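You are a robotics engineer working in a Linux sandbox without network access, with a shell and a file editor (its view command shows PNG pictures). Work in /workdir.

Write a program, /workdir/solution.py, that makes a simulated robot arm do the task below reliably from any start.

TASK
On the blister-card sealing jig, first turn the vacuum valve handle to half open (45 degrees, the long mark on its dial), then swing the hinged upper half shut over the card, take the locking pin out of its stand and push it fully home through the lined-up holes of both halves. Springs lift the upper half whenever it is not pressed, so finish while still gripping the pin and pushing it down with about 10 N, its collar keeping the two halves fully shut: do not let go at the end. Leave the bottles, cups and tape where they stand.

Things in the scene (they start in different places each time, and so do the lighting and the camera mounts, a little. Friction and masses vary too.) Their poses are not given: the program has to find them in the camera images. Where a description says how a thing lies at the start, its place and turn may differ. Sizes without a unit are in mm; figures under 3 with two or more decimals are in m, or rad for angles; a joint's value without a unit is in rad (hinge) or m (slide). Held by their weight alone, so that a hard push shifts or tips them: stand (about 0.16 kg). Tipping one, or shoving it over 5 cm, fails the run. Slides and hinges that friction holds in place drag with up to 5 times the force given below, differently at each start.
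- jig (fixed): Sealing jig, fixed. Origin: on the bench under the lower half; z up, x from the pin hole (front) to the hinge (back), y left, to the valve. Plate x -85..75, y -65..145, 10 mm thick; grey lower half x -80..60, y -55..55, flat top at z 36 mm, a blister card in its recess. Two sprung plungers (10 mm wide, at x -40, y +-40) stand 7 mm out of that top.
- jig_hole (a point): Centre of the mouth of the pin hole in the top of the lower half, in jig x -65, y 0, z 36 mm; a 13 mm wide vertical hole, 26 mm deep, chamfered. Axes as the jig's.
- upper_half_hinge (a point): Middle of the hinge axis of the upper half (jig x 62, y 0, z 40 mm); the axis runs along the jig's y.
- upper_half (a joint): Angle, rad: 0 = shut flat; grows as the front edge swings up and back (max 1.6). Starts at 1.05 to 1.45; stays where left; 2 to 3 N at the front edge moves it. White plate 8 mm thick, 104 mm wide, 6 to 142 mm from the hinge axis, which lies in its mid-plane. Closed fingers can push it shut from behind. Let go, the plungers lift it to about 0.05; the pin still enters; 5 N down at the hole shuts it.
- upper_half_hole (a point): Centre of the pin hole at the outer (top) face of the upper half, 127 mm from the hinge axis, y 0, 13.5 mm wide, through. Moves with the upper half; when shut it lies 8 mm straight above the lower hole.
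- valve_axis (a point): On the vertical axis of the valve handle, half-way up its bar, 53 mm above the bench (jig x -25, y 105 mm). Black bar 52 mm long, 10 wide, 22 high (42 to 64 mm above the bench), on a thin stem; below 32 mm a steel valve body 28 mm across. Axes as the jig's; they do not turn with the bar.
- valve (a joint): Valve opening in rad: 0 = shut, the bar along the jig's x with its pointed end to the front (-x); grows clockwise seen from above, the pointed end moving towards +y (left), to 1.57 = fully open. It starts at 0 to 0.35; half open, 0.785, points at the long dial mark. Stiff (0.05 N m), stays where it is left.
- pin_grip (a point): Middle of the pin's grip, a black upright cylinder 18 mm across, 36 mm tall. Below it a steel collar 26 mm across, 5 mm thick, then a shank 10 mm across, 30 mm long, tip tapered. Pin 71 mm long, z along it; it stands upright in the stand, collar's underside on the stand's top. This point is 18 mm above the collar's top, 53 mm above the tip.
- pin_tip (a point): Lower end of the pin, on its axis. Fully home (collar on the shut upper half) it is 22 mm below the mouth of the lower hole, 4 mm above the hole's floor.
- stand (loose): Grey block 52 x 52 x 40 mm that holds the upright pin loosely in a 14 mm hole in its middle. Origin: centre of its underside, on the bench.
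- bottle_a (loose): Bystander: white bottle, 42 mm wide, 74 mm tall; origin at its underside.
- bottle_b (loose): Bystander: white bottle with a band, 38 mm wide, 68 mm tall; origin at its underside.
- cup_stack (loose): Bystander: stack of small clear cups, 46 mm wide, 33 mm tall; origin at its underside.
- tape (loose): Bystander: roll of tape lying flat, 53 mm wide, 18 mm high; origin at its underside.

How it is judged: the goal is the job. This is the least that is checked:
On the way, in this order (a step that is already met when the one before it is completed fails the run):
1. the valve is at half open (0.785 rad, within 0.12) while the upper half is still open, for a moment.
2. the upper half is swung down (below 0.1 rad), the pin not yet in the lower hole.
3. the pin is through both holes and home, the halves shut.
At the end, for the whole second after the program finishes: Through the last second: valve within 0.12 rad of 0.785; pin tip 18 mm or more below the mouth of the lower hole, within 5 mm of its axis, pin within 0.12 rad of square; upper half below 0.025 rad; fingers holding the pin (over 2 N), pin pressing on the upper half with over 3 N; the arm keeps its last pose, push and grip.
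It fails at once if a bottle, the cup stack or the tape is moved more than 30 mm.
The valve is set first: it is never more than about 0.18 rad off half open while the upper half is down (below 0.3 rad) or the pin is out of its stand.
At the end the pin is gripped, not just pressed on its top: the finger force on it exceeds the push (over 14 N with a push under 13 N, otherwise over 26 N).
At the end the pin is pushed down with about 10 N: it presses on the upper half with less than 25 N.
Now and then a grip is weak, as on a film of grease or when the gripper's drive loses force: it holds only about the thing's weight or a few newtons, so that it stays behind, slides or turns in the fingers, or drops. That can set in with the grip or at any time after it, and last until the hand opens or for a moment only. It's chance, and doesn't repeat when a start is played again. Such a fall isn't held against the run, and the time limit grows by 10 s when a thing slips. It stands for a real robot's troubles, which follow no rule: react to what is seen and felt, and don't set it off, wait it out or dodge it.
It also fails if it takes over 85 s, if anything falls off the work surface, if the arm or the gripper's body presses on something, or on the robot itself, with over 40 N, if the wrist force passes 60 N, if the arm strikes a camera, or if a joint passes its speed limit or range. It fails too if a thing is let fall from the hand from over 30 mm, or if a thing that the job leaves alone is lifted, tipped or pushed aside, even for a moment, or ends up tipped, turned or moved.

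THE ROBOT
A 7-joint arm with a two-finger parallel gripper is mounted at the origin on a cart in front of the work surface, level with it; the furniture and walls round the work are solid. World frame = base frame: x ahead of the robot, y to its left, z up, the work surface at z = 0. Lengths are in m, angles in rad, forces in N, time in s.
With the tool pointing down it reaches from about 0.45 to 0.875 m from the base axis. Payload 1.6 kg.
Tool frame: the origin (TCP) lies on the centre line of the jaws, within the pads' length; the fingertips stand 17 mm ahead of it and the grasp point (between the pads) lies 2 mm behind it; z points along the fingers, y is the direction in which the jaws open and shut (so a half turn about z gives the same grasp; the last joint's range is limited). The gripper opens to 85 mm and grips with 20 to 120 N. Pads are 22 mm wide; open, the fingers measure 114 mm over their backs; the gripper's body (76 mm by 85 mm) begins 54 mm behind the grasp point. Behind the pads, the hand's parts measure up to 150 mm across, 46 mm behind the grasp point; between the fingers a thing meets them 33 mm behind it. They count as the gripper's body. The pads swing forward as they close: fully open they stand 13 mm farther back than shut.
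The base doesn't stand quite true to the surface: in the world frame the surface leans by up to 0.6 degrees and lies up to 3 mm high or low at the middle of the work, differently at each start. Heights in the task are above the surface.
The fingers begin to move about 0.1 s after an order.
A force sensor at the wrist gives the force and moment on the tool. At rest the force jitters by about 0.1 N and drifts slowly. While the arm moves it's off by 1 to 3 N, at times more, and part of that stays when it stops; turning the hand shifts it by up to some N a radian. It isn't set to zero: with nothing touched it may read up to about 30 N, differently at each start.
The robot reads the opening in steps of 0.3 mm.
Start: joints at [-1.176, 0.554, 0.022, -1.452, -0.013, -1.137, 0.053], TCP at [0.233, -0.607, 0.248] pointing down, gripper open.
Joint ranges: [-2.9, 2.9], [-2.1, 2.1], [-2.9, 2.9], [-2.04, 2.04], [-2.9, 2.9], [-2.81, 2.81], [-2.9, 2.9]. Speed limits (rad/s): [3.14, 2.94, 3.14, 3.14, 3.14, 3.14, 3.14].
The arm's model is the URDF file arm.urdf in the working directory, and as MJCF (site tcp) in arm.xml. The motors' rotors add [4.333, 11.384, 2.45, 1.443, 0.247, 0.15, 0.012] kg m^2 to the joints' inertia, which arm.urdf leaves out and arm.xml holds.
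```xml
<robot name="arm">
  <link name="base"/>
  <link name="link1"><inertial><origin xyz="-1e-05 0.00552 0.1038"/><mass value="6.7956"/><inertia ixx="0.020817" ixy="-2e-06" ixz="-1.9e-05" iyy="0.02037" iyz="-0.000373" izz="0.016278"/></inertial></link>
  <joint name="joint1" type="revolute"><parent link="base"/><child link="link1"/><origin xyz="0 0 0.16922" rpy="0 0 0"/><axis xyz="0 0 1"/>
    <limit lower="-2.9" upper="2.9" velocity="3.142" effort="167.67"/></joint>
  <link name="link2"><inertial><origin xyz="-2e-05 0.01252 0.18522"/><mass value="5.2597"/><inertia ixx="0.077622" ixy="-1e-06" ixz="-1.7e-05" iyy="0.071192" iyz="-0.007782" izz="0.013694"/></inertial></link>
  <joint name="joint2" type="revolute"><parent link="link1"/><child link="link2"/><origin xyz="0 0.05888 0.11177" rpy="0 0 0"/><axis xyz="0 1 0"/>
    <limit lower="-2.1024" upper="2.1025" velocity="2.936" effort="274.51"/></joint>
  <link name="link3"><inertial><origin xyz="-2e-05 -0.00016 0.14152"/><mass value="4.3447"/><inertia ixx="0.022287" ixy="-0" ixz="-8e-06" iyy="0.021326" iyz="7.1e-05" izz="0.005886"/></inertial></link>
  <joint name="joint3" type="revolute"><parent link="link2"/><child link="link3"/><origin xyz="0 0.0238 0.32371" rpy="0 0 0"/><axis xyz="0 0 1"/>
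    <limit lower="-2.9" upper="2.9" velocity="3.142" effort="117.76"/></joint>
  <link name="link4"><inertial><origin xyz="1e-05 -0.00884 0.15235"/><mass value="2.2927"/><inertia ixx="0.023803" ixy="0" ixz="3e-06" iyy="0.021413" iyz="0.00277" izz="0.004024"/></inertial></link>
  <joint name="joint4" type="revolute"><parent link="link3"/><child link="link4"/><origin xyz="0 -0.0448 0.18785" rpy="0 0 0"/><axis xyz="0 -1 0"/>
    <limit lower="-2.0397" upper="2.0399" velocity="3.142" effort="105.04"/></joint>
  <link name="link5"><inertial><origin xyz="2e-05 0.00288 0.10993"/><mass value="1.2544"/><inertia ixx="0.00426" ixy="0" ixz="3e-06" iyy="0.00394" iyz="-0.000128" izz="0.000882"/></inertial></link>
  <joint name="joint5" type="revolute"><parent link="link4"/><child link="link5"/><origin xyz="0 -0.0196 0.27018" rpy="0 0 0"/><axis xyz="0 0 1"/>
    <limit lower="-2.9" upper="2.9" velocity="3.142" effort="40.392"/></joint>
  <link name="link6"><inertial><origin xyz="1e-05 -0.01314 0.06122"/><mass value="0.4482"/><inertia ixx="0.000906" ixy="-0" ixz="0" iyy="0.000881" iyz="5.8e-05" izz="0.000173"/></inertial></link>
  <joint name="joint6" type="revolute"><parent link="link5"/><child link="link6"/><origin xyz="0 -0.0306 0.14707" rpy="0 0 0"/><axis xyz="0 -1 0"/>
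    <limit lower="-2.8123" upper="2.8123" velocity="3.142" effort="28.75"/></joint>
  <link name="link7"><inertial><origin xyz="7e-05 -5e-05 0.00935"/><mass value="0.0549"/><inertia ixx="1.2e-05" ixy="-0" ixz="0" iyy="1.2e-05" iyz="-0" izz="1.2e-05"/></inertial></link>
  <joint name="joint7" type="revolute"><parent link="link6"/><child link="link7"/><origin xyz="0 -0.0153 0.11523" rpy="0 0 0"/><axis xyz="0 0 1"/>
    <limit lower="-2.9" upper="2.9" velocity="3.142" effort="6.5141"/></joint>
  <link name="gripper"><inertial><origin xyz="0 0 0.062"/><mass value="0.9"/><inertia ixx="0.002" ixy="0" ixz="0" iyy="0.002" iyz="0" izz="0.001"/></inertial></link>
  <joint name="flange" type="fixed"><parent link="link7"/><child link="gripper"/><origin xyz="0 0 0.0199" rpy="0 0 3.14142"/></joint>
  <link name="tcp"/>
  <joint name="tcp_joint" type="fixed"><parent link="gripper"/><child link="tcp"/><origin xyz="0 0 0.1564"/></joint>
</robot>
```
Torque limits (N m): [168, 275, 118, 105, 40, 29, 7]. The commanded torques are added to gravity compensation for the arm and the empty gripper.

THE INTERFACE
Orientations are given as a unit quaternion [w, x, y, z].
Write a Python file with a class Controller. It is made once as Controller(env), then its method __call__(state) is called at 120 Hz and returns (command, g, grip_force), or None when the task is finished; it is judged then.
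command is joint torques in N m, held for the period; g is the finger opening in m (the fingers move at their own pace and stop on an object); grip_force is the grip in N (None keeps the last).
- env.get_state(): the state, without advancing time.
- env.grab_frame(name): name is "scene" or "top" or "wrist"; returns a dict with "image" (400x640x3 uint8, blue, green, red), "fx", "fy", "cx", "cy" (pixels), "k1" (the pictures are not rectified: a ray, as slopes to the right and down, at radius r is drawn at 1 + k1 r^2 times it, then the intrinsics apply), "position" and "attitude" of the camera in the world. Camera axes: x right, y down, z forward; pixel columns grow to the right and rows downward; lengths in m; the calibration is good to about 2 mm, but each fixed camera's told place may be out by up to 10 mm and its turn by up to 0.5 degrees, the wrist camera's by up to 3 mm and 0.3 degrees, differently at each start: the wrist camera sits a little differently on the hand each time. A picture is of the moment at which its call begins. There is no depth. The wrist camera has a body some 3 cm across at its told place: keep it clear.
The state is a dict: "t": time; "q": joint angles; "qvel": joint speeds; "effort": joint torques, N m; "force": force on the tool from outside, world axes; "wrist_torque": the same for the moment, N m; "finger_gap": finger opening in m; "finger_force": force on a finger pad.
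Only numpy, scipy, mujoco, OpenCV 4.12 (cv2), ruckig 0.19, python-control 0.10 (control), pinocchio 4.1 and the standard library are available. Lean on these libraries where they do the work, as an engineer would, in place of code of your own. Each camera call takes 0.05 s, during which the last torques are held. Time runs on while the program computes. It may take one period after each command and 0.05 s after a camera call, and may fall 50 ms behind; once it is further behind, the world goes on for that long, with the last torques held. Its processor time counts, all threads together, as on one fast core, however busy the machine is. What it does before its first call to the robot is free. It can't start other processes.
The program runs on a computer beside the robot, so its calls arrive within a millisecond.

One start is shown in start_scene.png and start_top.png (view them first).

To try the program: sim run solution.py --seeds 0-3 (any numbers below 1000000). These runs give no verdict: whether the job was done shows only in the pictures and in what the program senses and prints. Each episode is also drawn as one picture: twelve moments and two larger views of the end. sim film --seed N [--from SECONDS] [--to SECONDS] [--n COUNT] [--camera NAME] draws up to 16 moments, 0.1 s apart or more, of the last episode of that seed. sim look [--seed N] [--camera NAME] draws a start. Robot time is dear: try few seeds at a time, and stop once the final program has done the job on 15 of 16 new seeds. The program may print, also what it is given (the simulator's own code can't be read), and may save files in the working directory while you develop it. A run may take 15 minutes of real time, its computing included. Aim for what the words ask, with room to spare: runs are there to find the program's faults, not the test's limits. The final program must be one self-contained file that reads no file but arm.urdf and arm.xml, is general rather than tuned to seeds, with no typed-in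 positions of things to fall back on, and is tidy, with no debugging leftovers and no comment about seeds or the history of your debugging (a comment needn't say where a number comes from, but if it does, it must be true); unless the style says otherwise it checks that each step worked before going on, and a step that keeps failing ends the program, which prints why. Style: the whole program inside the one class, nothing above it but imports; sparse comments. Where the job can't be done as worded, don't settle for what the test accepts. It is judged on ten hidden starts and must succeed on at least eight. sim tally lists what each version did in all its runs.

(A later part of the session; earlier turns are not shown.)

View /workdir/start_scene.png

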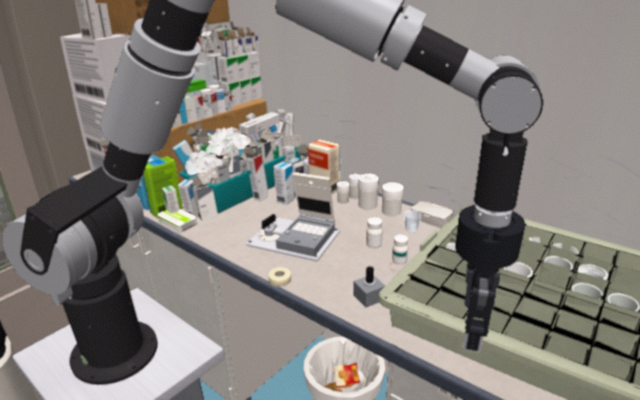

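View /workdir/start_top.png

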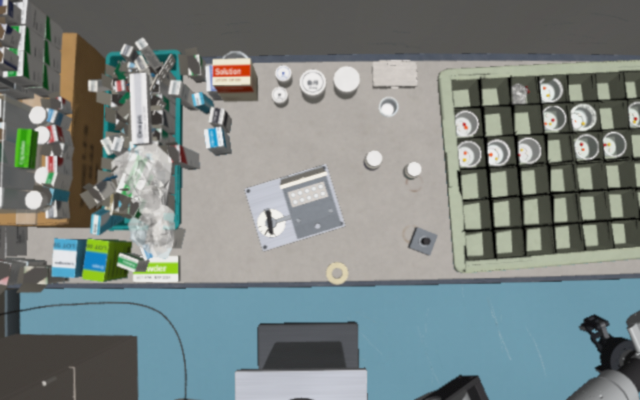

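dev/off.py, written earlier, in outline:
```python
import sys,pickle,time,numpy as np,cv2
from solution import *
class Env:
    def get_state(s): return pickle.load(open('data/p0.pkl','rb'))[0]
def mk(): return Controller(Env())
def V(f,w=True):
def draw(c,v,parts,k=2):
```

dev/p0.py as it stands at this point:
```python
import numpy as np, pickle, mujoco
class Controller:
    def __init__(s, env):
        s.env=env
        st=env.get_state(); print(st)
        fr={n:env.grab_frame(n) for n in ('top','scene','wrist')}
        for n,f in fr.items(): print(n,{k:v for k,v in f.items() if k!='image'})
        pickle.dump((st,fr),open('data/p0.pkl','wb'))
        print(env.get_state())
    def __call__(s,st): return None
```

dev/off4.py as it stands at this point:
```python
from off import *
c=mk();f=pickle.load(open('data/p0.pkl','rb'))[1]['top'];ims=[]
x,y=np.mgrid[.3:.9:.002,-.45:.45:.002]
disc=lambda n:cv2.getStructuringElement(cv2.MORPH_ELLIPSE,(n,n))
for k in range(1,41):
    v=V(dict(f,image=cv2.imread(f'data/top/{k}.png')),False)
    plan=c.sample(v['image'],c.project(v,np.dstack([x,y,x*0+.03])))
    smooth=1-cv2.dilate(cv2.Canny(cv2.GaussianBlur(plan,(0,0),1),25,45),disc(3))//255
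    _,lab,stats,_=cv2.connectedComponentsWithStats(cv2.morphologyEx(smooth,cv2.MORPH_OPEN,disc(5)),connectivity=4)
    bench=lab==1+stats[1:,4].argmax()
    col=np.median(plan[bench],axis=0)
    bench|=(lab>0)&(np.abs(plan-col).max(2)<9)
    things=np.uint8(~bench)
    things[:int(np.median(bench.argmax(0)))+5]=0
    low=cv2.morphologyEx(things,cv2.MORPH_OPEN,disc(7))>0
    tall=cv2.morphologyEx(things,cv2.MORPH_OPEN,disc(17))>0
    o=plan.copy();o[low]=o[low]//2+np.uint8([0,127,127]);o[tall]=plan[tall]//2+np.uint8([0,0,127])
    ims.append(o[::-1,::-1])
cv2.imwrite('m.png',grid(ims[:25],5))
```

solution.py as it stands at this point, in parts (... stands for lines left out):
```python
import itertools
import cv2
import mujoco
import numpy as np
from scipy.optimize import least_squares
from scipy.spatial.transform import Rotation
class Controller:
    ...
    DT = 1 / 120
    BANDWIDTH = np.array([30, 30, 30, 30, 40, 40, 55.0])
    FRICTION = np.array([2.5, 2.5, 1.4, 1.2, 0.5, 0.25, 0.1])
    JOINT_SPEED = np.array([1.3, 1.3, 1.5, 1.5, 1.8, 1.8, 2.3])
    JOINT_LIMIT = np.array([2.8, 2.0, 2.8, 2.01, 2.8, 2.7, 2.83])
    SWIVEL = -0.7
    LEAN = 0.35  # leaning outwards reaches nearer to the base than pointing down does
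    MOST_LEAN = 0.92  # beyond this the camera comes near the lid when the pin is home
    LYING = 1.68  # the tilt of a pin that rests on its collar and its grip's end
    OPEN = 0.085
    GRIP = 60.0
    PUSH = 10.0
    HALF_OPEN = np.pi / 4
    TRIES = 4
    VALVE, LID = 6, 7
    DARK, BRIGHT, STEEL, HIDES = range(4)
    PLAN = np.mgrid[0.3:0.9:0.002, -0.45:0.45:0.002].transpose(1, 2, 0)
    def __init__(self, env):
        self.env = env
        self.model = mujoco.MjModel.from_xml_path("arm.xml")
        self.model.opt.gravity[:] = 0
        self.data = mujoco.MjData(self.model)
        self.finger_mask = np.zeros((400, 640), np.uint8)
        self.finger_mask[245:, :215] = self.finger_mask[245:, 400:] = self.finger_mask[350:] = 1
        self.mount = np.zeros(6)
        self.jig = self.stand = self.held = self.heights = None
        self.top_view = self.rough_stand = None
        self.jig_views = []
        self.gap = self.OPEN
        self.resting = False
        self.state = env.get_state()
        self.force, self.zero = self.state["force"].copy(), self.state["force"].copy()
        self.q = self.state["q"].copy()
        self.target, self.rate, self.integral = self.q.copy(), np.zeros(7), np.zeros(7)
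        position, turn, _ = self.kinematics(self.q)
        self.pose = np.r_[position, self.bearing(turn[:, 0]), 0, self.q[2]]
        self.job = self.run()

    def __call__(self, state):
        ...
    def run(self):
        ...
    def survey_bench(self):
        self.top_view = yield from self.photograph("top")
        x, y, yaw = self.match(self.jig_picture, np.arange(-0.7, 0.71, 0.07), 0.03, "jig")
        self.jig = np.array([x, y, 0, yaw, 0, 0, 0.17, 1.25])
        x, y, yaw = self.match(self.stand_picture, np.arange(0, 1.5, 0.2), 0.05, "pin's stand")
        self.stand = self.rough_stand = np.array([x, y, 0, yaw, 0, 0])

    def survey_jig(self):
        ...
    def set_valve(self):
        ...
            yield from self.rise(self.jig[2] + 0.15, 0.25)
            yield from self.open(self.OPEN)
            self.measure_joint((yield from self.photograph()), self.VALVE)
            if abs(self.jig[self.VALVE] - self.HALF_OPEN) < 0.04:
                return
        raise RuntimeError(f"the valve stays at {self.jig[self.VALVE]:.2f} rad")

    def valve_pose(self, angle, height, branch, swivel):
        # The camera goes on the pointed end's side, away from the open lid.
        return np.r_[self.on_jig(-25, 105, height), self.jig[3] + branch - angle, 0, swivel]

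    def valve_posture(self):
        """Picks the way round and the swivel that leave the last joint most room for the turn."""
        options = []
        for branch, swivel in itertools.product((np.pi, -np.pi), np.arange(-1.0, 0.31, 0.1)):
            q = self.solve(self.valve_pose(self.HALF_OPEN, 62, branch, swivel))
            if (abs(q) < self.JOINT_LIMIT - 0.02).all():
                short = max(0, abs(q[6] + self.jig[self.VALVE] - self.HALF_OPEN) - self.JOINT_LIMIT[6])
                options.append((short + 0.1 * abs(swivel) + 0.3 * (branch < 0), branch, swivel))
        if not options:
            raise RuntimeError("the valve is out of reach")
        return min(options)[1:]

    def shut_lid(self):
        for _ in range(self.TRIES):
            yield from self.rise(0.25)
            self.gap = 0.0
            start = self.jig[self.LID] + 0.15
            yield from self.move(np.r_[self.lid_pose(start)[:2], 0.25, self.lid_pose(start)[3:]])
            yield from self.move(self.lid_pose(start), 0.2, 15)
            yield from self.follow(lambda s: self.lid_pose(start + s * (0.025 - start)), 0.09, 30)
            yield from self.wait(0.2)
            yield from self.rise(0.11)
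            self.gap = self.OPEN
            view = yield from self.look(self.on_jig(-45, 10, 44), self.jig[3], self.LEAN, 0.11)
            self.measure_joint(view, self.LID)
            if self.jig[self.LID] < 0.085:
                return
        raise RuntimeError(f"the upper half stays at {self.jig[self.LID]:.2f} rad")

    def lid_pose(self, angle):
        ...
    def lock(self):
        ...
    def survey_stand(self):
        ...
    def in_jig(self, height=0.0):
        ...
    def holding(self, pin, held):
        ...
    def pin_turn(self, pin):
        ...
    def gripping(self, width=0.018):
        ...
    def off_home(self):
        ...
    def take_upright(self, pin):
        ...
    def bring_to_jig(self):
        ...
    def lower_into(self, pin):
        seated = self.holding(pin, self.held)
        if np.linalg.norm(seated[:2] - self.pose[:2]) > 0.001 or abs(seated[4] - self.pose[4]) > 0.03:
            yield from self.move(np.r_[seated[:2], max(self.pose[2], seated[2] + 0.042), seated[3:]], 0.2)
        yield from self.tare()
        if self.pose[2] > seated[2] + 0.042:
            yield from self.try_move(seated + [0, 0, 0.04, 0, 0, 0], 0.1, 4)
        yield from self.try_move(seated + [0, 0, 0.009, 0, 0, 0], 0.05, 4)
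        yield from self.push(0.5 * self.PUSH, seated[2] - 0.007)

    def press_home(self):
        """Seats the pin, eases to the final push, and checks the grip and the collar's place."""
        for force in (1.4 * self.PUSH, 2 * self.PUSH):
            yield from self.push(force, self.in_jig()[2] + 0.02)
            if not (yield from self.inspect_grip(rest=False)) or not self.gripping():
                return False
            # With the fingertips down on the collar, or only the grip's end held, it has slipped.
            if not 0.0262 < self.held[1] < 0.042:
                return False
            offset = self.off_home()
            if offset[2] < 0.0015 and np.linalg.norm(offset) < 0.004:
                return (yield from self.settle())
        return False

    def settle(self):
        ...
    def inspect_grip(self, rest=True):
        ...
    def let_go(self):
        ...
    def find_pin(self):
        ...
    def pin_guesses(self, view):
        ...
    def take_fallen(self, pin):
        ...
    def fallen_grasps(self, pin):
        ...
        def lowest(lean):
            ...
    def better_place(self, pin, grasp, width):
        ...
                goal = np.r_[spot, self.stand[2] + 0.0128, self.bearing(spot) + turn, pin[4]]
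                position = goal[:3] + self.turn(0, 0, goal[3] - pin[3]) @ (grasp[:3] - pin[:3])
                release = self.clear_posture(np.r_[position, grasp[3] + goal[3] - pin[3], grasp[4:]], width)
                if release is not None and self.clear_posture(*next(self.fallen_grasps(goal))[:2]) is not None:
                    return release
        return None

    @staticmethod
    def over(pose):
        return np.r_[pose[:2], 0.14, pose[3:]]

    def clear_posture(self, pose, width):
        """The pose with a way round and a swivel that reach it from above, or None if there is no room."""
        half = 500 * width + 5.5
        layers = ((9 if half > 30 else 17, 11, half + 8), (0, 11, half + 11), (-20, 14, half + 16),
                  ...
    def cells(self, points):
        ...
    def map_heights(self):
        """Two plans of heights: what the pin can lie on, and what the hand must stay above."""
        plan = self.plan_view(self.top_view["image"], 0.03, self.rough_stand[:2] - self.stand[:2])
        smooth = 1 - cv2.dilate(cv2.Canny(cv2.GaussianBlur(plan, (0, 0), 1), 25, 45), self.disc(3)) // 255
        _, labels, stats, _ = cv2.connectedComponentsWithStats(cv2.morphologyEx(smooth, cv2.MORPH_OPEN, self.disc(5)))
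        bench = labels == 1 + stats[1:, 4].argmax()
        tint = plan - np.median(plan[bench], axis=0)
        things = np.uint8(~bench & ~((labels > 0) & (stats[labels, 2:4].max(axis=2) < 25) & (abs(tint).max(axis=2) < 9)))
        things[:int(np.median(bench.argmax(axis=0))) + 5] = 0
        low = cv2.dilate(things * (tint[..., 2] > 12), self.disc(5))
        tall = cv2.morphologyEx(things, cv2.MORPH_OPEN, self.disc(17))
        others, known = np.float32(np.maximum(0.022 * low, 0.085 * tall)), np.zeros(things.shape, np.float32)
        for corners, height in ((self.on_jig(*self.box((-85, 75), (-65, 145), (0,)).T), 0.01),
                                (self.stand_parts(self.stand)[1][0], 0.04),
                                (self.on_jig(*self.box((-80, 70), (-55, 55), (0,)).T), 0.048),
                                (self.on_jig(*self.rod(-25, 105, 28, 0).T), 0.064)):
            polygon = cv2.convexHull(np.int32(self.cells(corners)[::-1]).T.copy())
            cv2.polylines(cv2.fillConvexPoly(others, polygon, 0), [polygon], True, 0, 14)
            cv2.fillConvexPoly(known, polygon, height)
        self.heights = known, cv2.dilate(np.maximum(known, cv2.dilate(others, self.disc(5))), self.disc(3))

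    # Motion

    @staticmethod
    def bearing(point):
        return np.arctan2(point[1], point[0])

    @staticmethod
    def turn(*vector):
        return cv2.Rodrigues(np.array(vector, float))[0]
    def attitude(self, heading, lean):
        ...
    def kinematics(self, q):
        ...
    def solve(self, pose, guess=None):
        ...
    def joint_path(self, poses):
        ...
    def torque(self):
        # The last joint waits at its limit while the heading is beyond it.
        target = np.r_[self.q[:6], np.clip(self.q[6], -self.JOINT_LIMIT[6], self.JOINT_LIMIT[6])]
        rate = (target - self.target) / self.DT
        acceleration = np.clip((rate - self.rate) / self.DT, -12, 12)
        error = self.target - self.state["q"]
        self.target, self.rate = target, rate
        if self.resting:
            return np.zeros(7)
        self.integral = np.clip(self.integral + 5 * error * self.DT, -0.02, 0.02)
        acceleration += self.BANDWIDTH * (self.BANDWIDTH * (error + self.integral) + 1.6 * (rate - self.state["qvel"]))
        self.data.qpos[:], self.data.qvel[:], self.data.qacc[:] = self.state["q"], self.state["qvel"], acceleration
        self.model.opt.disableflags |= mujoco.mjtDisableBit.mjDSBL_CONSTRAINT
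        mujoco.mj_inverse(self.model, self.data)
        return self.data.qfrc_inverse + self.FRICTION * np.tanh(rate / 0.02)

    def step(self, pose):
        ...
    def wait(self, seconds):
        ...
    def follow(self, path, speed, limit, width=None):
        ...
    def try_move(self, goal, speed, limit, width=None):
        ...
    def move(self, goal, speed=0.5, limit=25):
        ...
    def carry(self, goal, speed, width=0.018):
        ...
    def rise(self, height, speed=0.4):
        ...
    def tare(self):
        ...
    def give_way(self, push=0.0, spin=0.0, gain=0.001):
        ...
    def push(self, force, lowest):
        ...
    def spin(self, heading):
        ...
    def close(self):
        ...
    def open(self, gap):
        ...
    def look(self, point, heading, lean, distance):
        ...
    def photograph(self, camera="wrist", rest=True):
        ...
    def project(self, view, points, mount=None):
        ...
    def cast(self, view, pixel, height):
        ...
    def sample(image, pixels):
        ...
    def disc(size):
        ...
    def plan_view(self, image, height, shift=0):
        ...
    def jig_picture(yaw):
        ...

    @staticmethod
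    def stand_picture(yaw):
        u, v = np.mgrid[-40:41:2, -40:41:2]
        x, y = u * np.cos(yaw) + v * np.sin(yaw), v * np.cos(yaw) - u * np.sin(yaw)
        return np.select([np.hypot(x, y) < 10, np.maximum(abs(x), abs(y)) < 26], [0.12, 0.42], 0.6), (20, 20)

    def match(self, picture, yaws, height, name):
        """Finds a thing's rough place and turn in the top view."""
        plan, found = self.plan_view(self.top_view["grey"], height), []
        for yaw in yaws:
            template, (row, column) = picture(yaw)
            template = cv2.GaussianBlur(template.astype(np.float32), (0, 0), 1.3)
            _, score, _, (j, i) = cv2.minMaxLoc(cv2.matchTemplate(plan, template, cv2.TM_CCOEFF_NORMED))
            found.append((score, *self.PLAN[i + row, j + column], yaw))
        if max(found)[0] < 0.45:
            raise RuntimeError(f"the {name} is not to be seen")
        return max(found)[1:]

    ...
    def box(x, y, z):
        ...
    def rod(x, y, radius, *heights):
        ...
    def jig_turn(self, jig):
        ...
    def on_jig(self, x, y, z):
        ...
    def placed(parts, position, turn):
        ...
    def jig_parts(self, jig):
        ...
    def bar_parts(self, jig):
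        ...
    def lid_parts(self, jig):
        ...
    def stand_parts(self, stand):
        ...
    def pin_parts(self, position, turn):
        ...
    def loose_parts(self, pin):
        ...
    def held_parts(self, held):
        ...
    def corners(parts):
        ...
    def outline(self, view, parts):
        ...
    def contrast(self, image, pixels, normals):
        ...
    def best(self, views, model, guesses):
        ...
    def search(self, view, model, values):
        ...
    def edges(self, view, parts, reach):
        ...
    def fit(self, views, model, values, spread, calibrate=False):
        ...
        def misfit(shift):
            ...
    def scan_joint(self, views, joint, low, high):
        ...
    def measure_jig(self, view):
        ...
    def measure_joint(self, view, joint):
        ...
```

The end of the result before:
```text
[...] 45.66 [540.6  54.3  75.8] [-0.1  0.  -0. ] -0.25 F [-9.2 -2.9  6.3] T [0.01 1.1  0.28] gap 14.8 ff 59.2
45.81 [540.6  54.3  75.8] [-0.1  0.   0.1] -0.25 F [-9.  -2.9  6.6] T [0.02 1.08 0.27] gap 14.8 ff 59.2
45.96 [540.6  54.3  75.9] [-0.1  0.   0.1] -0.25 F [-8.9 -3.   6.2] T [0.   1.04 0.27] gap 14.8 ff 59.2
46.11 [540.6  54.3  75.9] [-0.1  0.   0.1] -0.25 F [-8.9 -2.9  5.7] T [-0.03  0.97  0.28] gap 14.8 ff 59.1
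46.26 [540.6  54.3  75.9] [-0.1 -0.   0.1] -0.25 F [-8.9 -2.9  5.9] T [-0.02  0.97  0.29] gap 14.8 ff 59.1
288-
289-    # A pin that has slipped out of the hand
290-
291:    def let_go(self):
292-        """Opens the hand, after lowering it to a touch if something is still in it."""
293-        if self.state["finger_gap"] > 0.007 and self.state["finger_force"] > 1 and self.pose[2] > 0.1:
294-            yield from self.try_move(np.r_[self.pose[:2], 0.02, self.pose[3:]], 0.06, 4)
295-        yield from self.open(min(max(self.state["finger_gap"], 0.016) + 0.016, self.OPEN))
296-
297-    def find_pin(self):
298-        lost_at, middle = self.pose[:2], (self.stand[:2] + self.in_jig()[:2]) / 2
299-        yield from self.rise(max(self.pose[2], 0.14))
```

```bash
cd /workdir; python - <<'E'
s=open('solution.py').read()
def rep(a,b,n=1):
    global s
    assert s.count(a)>=1,a
    s=s.replace(a,b)
rep('''        if np.linalg.norm(seated[:2] - self.pose[:2]) > 0.001 or abs(seated[4] - self.pose[4]) > 0.03:
            yield from self.move(np.r_[seated[:2], max(self.pose[2], seated[2] + 0.042), seated[3:]], 0.2)
        yield from self.tare()
        if self.pose[2] > seated[2] + 0.042:
            yield from self.try_move(seated + [0, 0, 0.04, 0, 0, 0], 0.1, 4)
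        yield from self.try_move(seated + [0, 0, 0.009, 0, 0, 0], 0.05, 4)
''','''        if self.pose[2] > seated[2] + 0.035:
            yield from self.try_move(seated + [0, 0, 0.041, 0, 0, 0], 0.1, 8)
        yield from self.tare()
        yield from self.try_move(seated + [0, 0, 0.008, 0, 0, 0], 0.05, 4)
''')
rep("for force in (1.4 * self.PUSH, 2 * self.PUSH):","for force, tolerance in ((1.4 * self.PUSH, 0.001), (2 * self.PUSH, 0.0025)):")
rep("offset[2] < 0.0015 and np.linalg.norm(offset) < 0.004","offset[2] < tolerance and np.linalg.norm(offset) < 0.005")
rep('''        self.model.opt.disableflags |= mujoco.mjtDisableBit.mjDSBL_CONSTRAINT
''','')
rep('''        self.model.opt.gravity[:] = 0
''','''        self.model.opt.gravity[:] = 0
        self.model.opt.disableflags |= mujoco.mjtDisableBit.mjDSBL_CONSTRAINT
''')
open('solution.py','w').write(s)
E
for s in $(seq 41 120); do f=$(sim look --seed $s --camera top | awk '{print $2}'); mv $f data/top/$s.png; done
cat > dev/off8.py <<'E'
from off import *
c=mk();f=pickle.load(open('data/p0.pkl','rb'))[1]['top'];out=[]
for k in range(1,121):
    c.top_view=V(dict(f,image=cv2.imread(f'data/top/{k}.png')),False);row=[k]
    for pic,yaws,h in((c.jig_picture,np.arange(-.7,.71,.07),.03),(c.stand_picture,np.arange(0,1.5,.2),.05)):
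        plan=c.plan_view(c.top_view['grey'],h)
        R=np.array([cv2.matchTemplate(plan,cv2.GaussianBlur(pic(y)[0].astype(np.float32),(0,0),1.3),cv2.TM_CCOEFF_NORMED) for y in yaws])
        m=R.max(0);i,j=np.unravel_index(m.argmax(),m.shape);b=m.max();r,cc=pic(0)[1];yaw=yaws[R[:,i,j].argmax()]
        m[max(i-15,0):i+15,max(j-15,0):j+15]=0;i2,j2=np.unravel_index(m.argmax(),m.shape)
        row+=[b,m.max(),*c.PLAN[i+r,j+cc],yaw,*c.PLAN[i2+r,j2+cc]]
    out.append(row)
o=np.array(out);print(o.min(0));print(o.max(0))
print(o[np.argsort(o[:,1]-o[:,2])[:4]]);print(o[np.argsort(o[:,8]-o[:,9])[:8]])
E
python dev/off8.py
cat > dev/dry.py <<'E'
from off import *
import collections
class D(Controller):
    def photograph(s,*a,**k):
        yield
        return {}
    def survey_bench(s): yield
    def search(s,v,m,x): return x
    def measure_jig(s,v): s.jig_views.append(v)
    def measure_joint(s,v,j): s.jig[j]=.785 if j==6 else .04
    def fit(s,v,m,x,sp): return x,1
    def gripping(s,width=0): return True
    def inspect_grip(s,rest=True):
        yield
        return True
    def push(s,*a): yield
    def settle(s):
        yield
        return True
    def off_home(s): return np.zeros(3)
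    def valve_posture(s):
        s.post=Controller.valve_posture(s);return s.post
rng=np.random.default_rng(1);res=collections.Counter()
for n in range(70):
    c=D(Env());c.DT=1/20
    e=lambda a,b:rng.choice([a,b,rng.uniform(a,b)])
    j=np.array([e(.46,.66),e(-.1,.1),0,e(-.4,.35),0,0,e(0,.35),e(1.05,1.45)]);c.jig=j.copy();c.stand=np.array([e(.39,.65),e(-.33,-.15),0,0,0,0])
    Q=[]
    try:
        for _ in c.job: Q.append(c.q.copy())
        Q=np.array(Q);res['ok',c.post[0]>0]+=1
        if Q[:,5].max()>-.3: print('q6',Q[:,5].max())
    except RuntimeError as x: print(x,j[[0,1,3]],c.stand[:2],c.pose,len(Q));res[str(x)]+=1
print(res)
E
python dev/dry.py
```

```text
[ 1.      0.6356  0.3713  0.446  -0.102  -0.42    0.422  -0.104   0.6799  0.6114  0.37   -0.318   0.      0.428  -0.41  ]
[120.       0.8618   0.5813   0.642    0.11     0.28     0.652    0.128    0.9641   0.7387   0.682    0.278    1.4      0.8      0.318 ]
[[ 96.       0.6914   0.5813   0.504    0.068   -0.14     0.472    0.07     0.8838   0.7088   0.426   -0.182    0.6      0.478    0.296 ]
 [ 38.       0.6842   0.5732   0.546   -0.038    0.07     0.514   -0.042    0.7301   0.7003   0.516   -0.312    1.4      0.446    0.282 ]
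 [ 81.       0.6739   0.5602   0.49    -0.04     0.       0.568   -0.01     0.8834   0.7054   0.432   -0.266    1.       0.47     0.278 ]
 [117.       0.6662   0.5226   0.6     -0.056   -0.21     0.63    -0.054    0.7719   0.6462   0.516   -0.292    1.4      0.558    0.266 ]]
[[ 41.       0.7957   0.5302   0.498    0.024    0.14     0.528    0.028    0.7039   0.6839   0.442   -0.262    0.2      0.442    0.29  ]
 [ 38.       0.6842   0.5732   0.546   -0.038    0.07     0.514   -0.042    0.7301   0.7003   0.516   -0.312    1.4      0.446    0.282 ]
 [ 18.       0.7164   0.5048   0.612   -0.046   -0.28     0.58    -0.04     0.7274   0.6906   0.598   -0.304    0.2      0.458    0.272 ]
 [  3.       0.7767   0.5402   0.608   -0.058    0.       0.638   -0.054    0.7259   0.6851   0.544   -0.29     1.2      0.464    0.276 ]
 [ 79.       0.7963   0.484    0.482    0.064   -0.35     0.45     0.074    0.6799   0.6381   0.682   -0.144    0.8      0.534    0.308 ]
 [102.       0.7459   0.5375   0.586   -0.028   -0.21     0.616   -0.028    0.7302   0.6815   0.578   -0.29     0.2      0.456    0.264 ]
 [ 35.       0.8347   0.4755   0.512   -0.008    0.21     0.542    0.002    0.7857   0.7351   0.424   -0.294    0.4      0.458    0.292 ]
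 [ 59.       0.7791   0.4483   0.458    0.094   -0.14     0.426    0.098    0.7363   0.6761   0.37    -0.21     0.6      0.526    0.302 ]]
the valve is out of reach [0.46 0.1  0.35] [ 0.65 -0.15] [ 0.4258  0.1174  0.25    1.85    0.     -0.7   ] 104
the valve is out of reach [0.46 0.1  0.35] [ 0.39 -0.15] [ 0.4258  0.1174  0.25    1.85    0.     -0.7   ] 104
the valve is out of reach [0.46 0.1  0.35] [ 0.39 -0.15] [ 0.4258  0.1174  0.25    1.85    0.     -0.7   ] 104
the valve is out of reach [ 0.46   -0.0224  0.0539] [ 0.65   -0.2848] [ 0.4323  0.0041  0.25    1.5539  0.     -0.7   ] 92
the valve is out of reach [ 0.46   -0.0691  0.35  ] [ 0.65 -0.33] [ 0.4258 -0.0518  0.25    1.85    0.     -0.7   ] 93
the valve is out of reach [ 0.46 -0.1   0.35] [ 0.65 -0.15] [ 0.4258 -0.0826  0.25    1.85    0.     -0.7   ] 91
the valve is out of reach [ 0.46   -0.1     0.0822] [ 0.39 -0.15] [ 0.4316 -0.0742  0.25    1.5822  0.     -0.7   ] 88
the valve is out of reach [ 0.46   -0.0472  0.1356] [ 0.5994 -0.15  ] [ 0.4302 -0.023   0.25    1.6356  0.     -0.7   ] 92
the valve is out of reach [ 0.4768 -0.1     0.35  ] [ 0.39   -0.2724] [ 0.4426 -0.0826  0.25    1.85    0.     -0.7   ] 91
Counter({('ok', True): 61, 'the valve is out of reach': 9})
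```

```bash
cd /workdir; python - <<'E'
s=open('solution.py').read()
def rep(a,b,n=1):
    global s
    assert s.count(a)>=1,a
    s=s.replace(a,b)
rep('''    def valve_pose(self, angle, height, branch, swivel):''','''    def valve_pose(self, angle, height, branch, lean, swivel):''')
rep("self.jig[3] + branch - angle, 0, swivel]","self.jig[3] + branch - angle, lean, swivel]")
a=s.index("    def valve_posture(self):");b=s.index("    def shut_lid")
s=s[:a]+'''    def valve_posture(self):
        """The way round, least lean and swivel that reach the valve and leave the last joint most room."""
        for lean in (0, -0.06, -0.12):
            options = []
            for branch, swivel in itertools.product((np.pi, -np.pi), np.arange(-1.0, 0.31, 0.1)):
                q = self.solve(self.valve_pose(self.HALF_OPEN, 62, branch, lean, swivel))
                if (abs(q) < self.JOINT_LIMIT - 0.02).all():
                    short = max(0, abs(q[6] + self.jig[self.VALVE] - self.HALF_OPEN) - self.JOINT_LIMIT[6])
                    options.append((short + 0.1 * abs(swivel) + 0.3 * (branch < 0), branch, lean, swivel))
            if options:
                return min(options)[1:]
        raise RuntimeError("the valve is out of reach")

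'''+s[b:]
rep('''        plan = self.plan_view(self.top_view["image"], 0.03, self.rough_stand[:2] - self.stand[:2])
        smooth = 1 - cv2.dilate(cv2.Canny(cv2.GaussianBlur(plan, (0, 0), 1), 25, 45), self.disc(3)) // 255
        _, labels, stats, _ = cv2.connectedComponentsWithStats(cv2.morphologyEx(smooth, cv2.MORPH_OPEN, self.disc(5)))
        bench = labels == 1 + stats[1:, 4].argmax()
        tint = plan - np.median(plan[bench], axis=0)
        things = np.uint8(~bench & ~((labels > 0) & (stats[labels, 2:4].max(axis=2) < 25) & (abs(tint).max(axis=2) < 9)))
        things[:int(np.median(bench.argmax(axis=0))) + 5] = 0
        low = cv2.dilate(things * (tint[..., 2] > 12), self.disc(5))
''','''        plan = self.plan_view(self.top_view["image"], 0.03, self.rough_stand[:2] - self.stand[:2])
        free = self.free_bench(plan)
        things, red = np.uint8(~free), plan[..., 2]
        low = cv2.dilate(things * (red > np.median(red[free]) + 12), self.disc(5))
''')
rep('''    @staticmethod
    def jig_picture(yaw):''','''    def free_bench(self, plan):
        """Where nothing stands: the largest smooth region, small patches of its colour, and the floor in front."""
        smooth = 1 - cv2.dilate(cv2.Canny(cv2.GaussianBlur(plan, (0, 0), 1), 25, 45), self.disc(3)) // 255
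        _, labels, stats, _ = cv2.connectedComponentsWithStats(cv2.morphologyEx(smooth, cv2.MORPH_OPEN, self.disc(5)))
        bench = labels == 1 + stats[1:, cv2.CC_STAT_AREA].argmax()
        alike = abs(plan - np.median(plan[bench], axis=0)).max(axis=2) < 9
        free = bench | alike & (labels > 0) & (stats[labels, 2:4].max(axis=2) < 25)
        free[:int(np.median(bench.argmax(axis=0))) + 5] = True
        return free

    @staticmethod
    def jig_picture(yaw):''')
rep('''        x, y, yaw = self.match(self.stand_picture, np.arange(0, 1.5, 0.2), 0.05, "pin's stand")''','''        ring = np.float32(self.disc(47) - np.pad(self.disc(41), 3))
        free = np.float32(self.free_bench(self.plan_view(self.top_view["image"], 0.05)))
        alone = np.clip(cv2.filter2D(free, -1, ring / ring.sum()) / 0.6, 0, 1)
        x, y, yaw = self.match(self.stand_picture, np.arange(0, 1.5, 0.2), 0.05, "pin's stand", alone)''')
a=s.index("    def match(self");b=s.index("        if max(found)[0] < 0.45")
s=s[:a]+'''    def match(self, picture, yaws, height, name, weight=1.0):
        """Finds a thing's rough place and turn in the top view."""
        plan, found = self.plan_view(self.top_view["grey"], height), []
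        for yaw in yaws:
            template, (row, column) = picture(yaw)
            template = cv2.GaussianBlur(template.astype(np.float32), (0, 0), 1.3)
            inner, scores = cv2.matchTemplate(plan, template, cv2.TM_CCOEFF_NORMED), np.zeros_like(plan)
            scores[row:row + inner.shape[0], column:column + inner.shape[1]] = inner
            _, score, _, (j, i) = cv2.minMaxLoc(scores * weight)
            found.append((score, *self.PLAN[i, j], yaw))
'''+s[b:]
open('solution.py','w').write(s)
o=open('dev/off8.py').read()
o=o.replace("        m=R.max(0);","""        if h==.05:
            ring = np.float32(c.disc(47) - np.pad(c.disc(41), 3));free=np.float32(c.free_bench(c.plan_view(c.top_view['image'],.05)));al=cv2.filter2D(free,-1,ring/ring.sum())[20:-20,20:-20];R=R*np.clip(al/.6,0,1)
        m=R.max(0);""").replace("    out.append(row)","    out.append(row+[al[i,j],al[i2,j2]])")
o+="\ncv2.imwrite('m.png',grid([cv2.imread(f'data/top/{int(k)}.png')[20:320,150:500] for k in o[np.argsort(o[:,8]-o[:,9])[:6],0]],3))"
open('dev/off8.py','w').write(o)
E
python dev/off8.py; sed -i 's/e(.46,.66)/e(.47,.67)/' dev/dry.py; python dev/dry.py
```

View /workdir/m.png

```text
[ 1.      0.6356  0.3713  0.446  -0.102  -0.42    0.422  -0.104   0.6118  0.5543  0.37   -0.318   0.      0.37   -0.178   0.5294  0.5221]
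[120.       0.8618   0.5813   0.642    0.11     0.28     0.652    0.128    0.9641   0.681    0.682    0.274    1.4      0.778    0.308    1.       1.    ]
[[ 96.       0.6914   0.5813   0.504    0.068   -0.14     0.472    0.07     0.8838   0.6407   0.426   -0.182    0.6      0.67     0.174    0.9902   0.7206]
 [ 38.       0.6842   0.5732   0.546   -0.038    0.07     0.514   -0.042    0.7301   0.6168   0.516   -0.312    1.4      0.642    0.164    0.9608   0.7132]
 [ 81.       0.6739   0.5602   0.49    -0.04     0.       0.568   -0.01     0.8834   0.6121   0.432   -0.266    1.       0.716   -0.156    1.       1.    ]
 [117.       0.6662   0.5226   0.6     -0.056   -0.21     0.63    -0.054    0.7719   0.6161   0.516   -0.292    1.4      0.708   -0.172    0.9902   0.9779]]
[[115.       0.8234   0.4527   0.488    0.01     0.14     0.456    0.004    0.6118   0.6076   0.454    0.274    0.8      0.648    0.164    0.5294   0.7181]
 [ 41.       0.7957   0.5302   0.498    0.024    0.14     0.528    0.028    0.7039   0.6233   0.442   -0.262    0.2      0.638    0.174    0.9485   0.723 ]
 [ 33.       0.7696   0.4597   0.55    -0.05    -0.21     0.518   -0.046    0.7299   0.6453   0.504   -0.318    0.2      0.682   -0.168    0.8431   1.    ]
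 [  3.       0.7767   0.5402   0.608   -0.058    0.       0.638   -0.054    0.7259   0.6387   0.544   -0.29     1.2      0.716   -0.16     0.9387   0.9608]
 [ 31.       0.7569   0.4978   0.496   -0.018   -0.14     0.464   -0.016    0.7494   0.6495   0.428   -0.266    1.2      0.66     0.182    0.9191   0.7402]
 [ 32.       0.7756   0.4821   0.592   -0.034   -0.14     0.56    -0.032    0.7524   0.6444   0.57    -0.252    0.2      0.7     -0.14     1.       0.9142]
 [ 59.       0.7791   0.4483   0.458    0.094   -0.14     0.426    0.098    0.7363   0.6232   0.37    -0.21     0.6      0.692   -0.134    1.       1.    ]
 [ 38.       0.6842   0.5732   0.546   -0.038    0.07     0.514   -0.042    0.7301   0.6168   0.516   -0.312    1.4      0.642    0.164    0.9608   0.7132]]
the valve is out of reach [ 0.47   -0.1     0.0822] [ 0.39 -0.15] [ 0.4416 -0.0742  0.25    1.5822  0.     -0.7   ] 89
the valve is out of reach [ 0.47   -0.0472  0.1356] [ 0.5994 -0.15  ] [ 0.4402 -0.023   0.25    1.6356  0.     -0.7   ] 91
Counter({('ok', True): 65, ('ok', False): 3, 'the valve is out of reach': 2})
```

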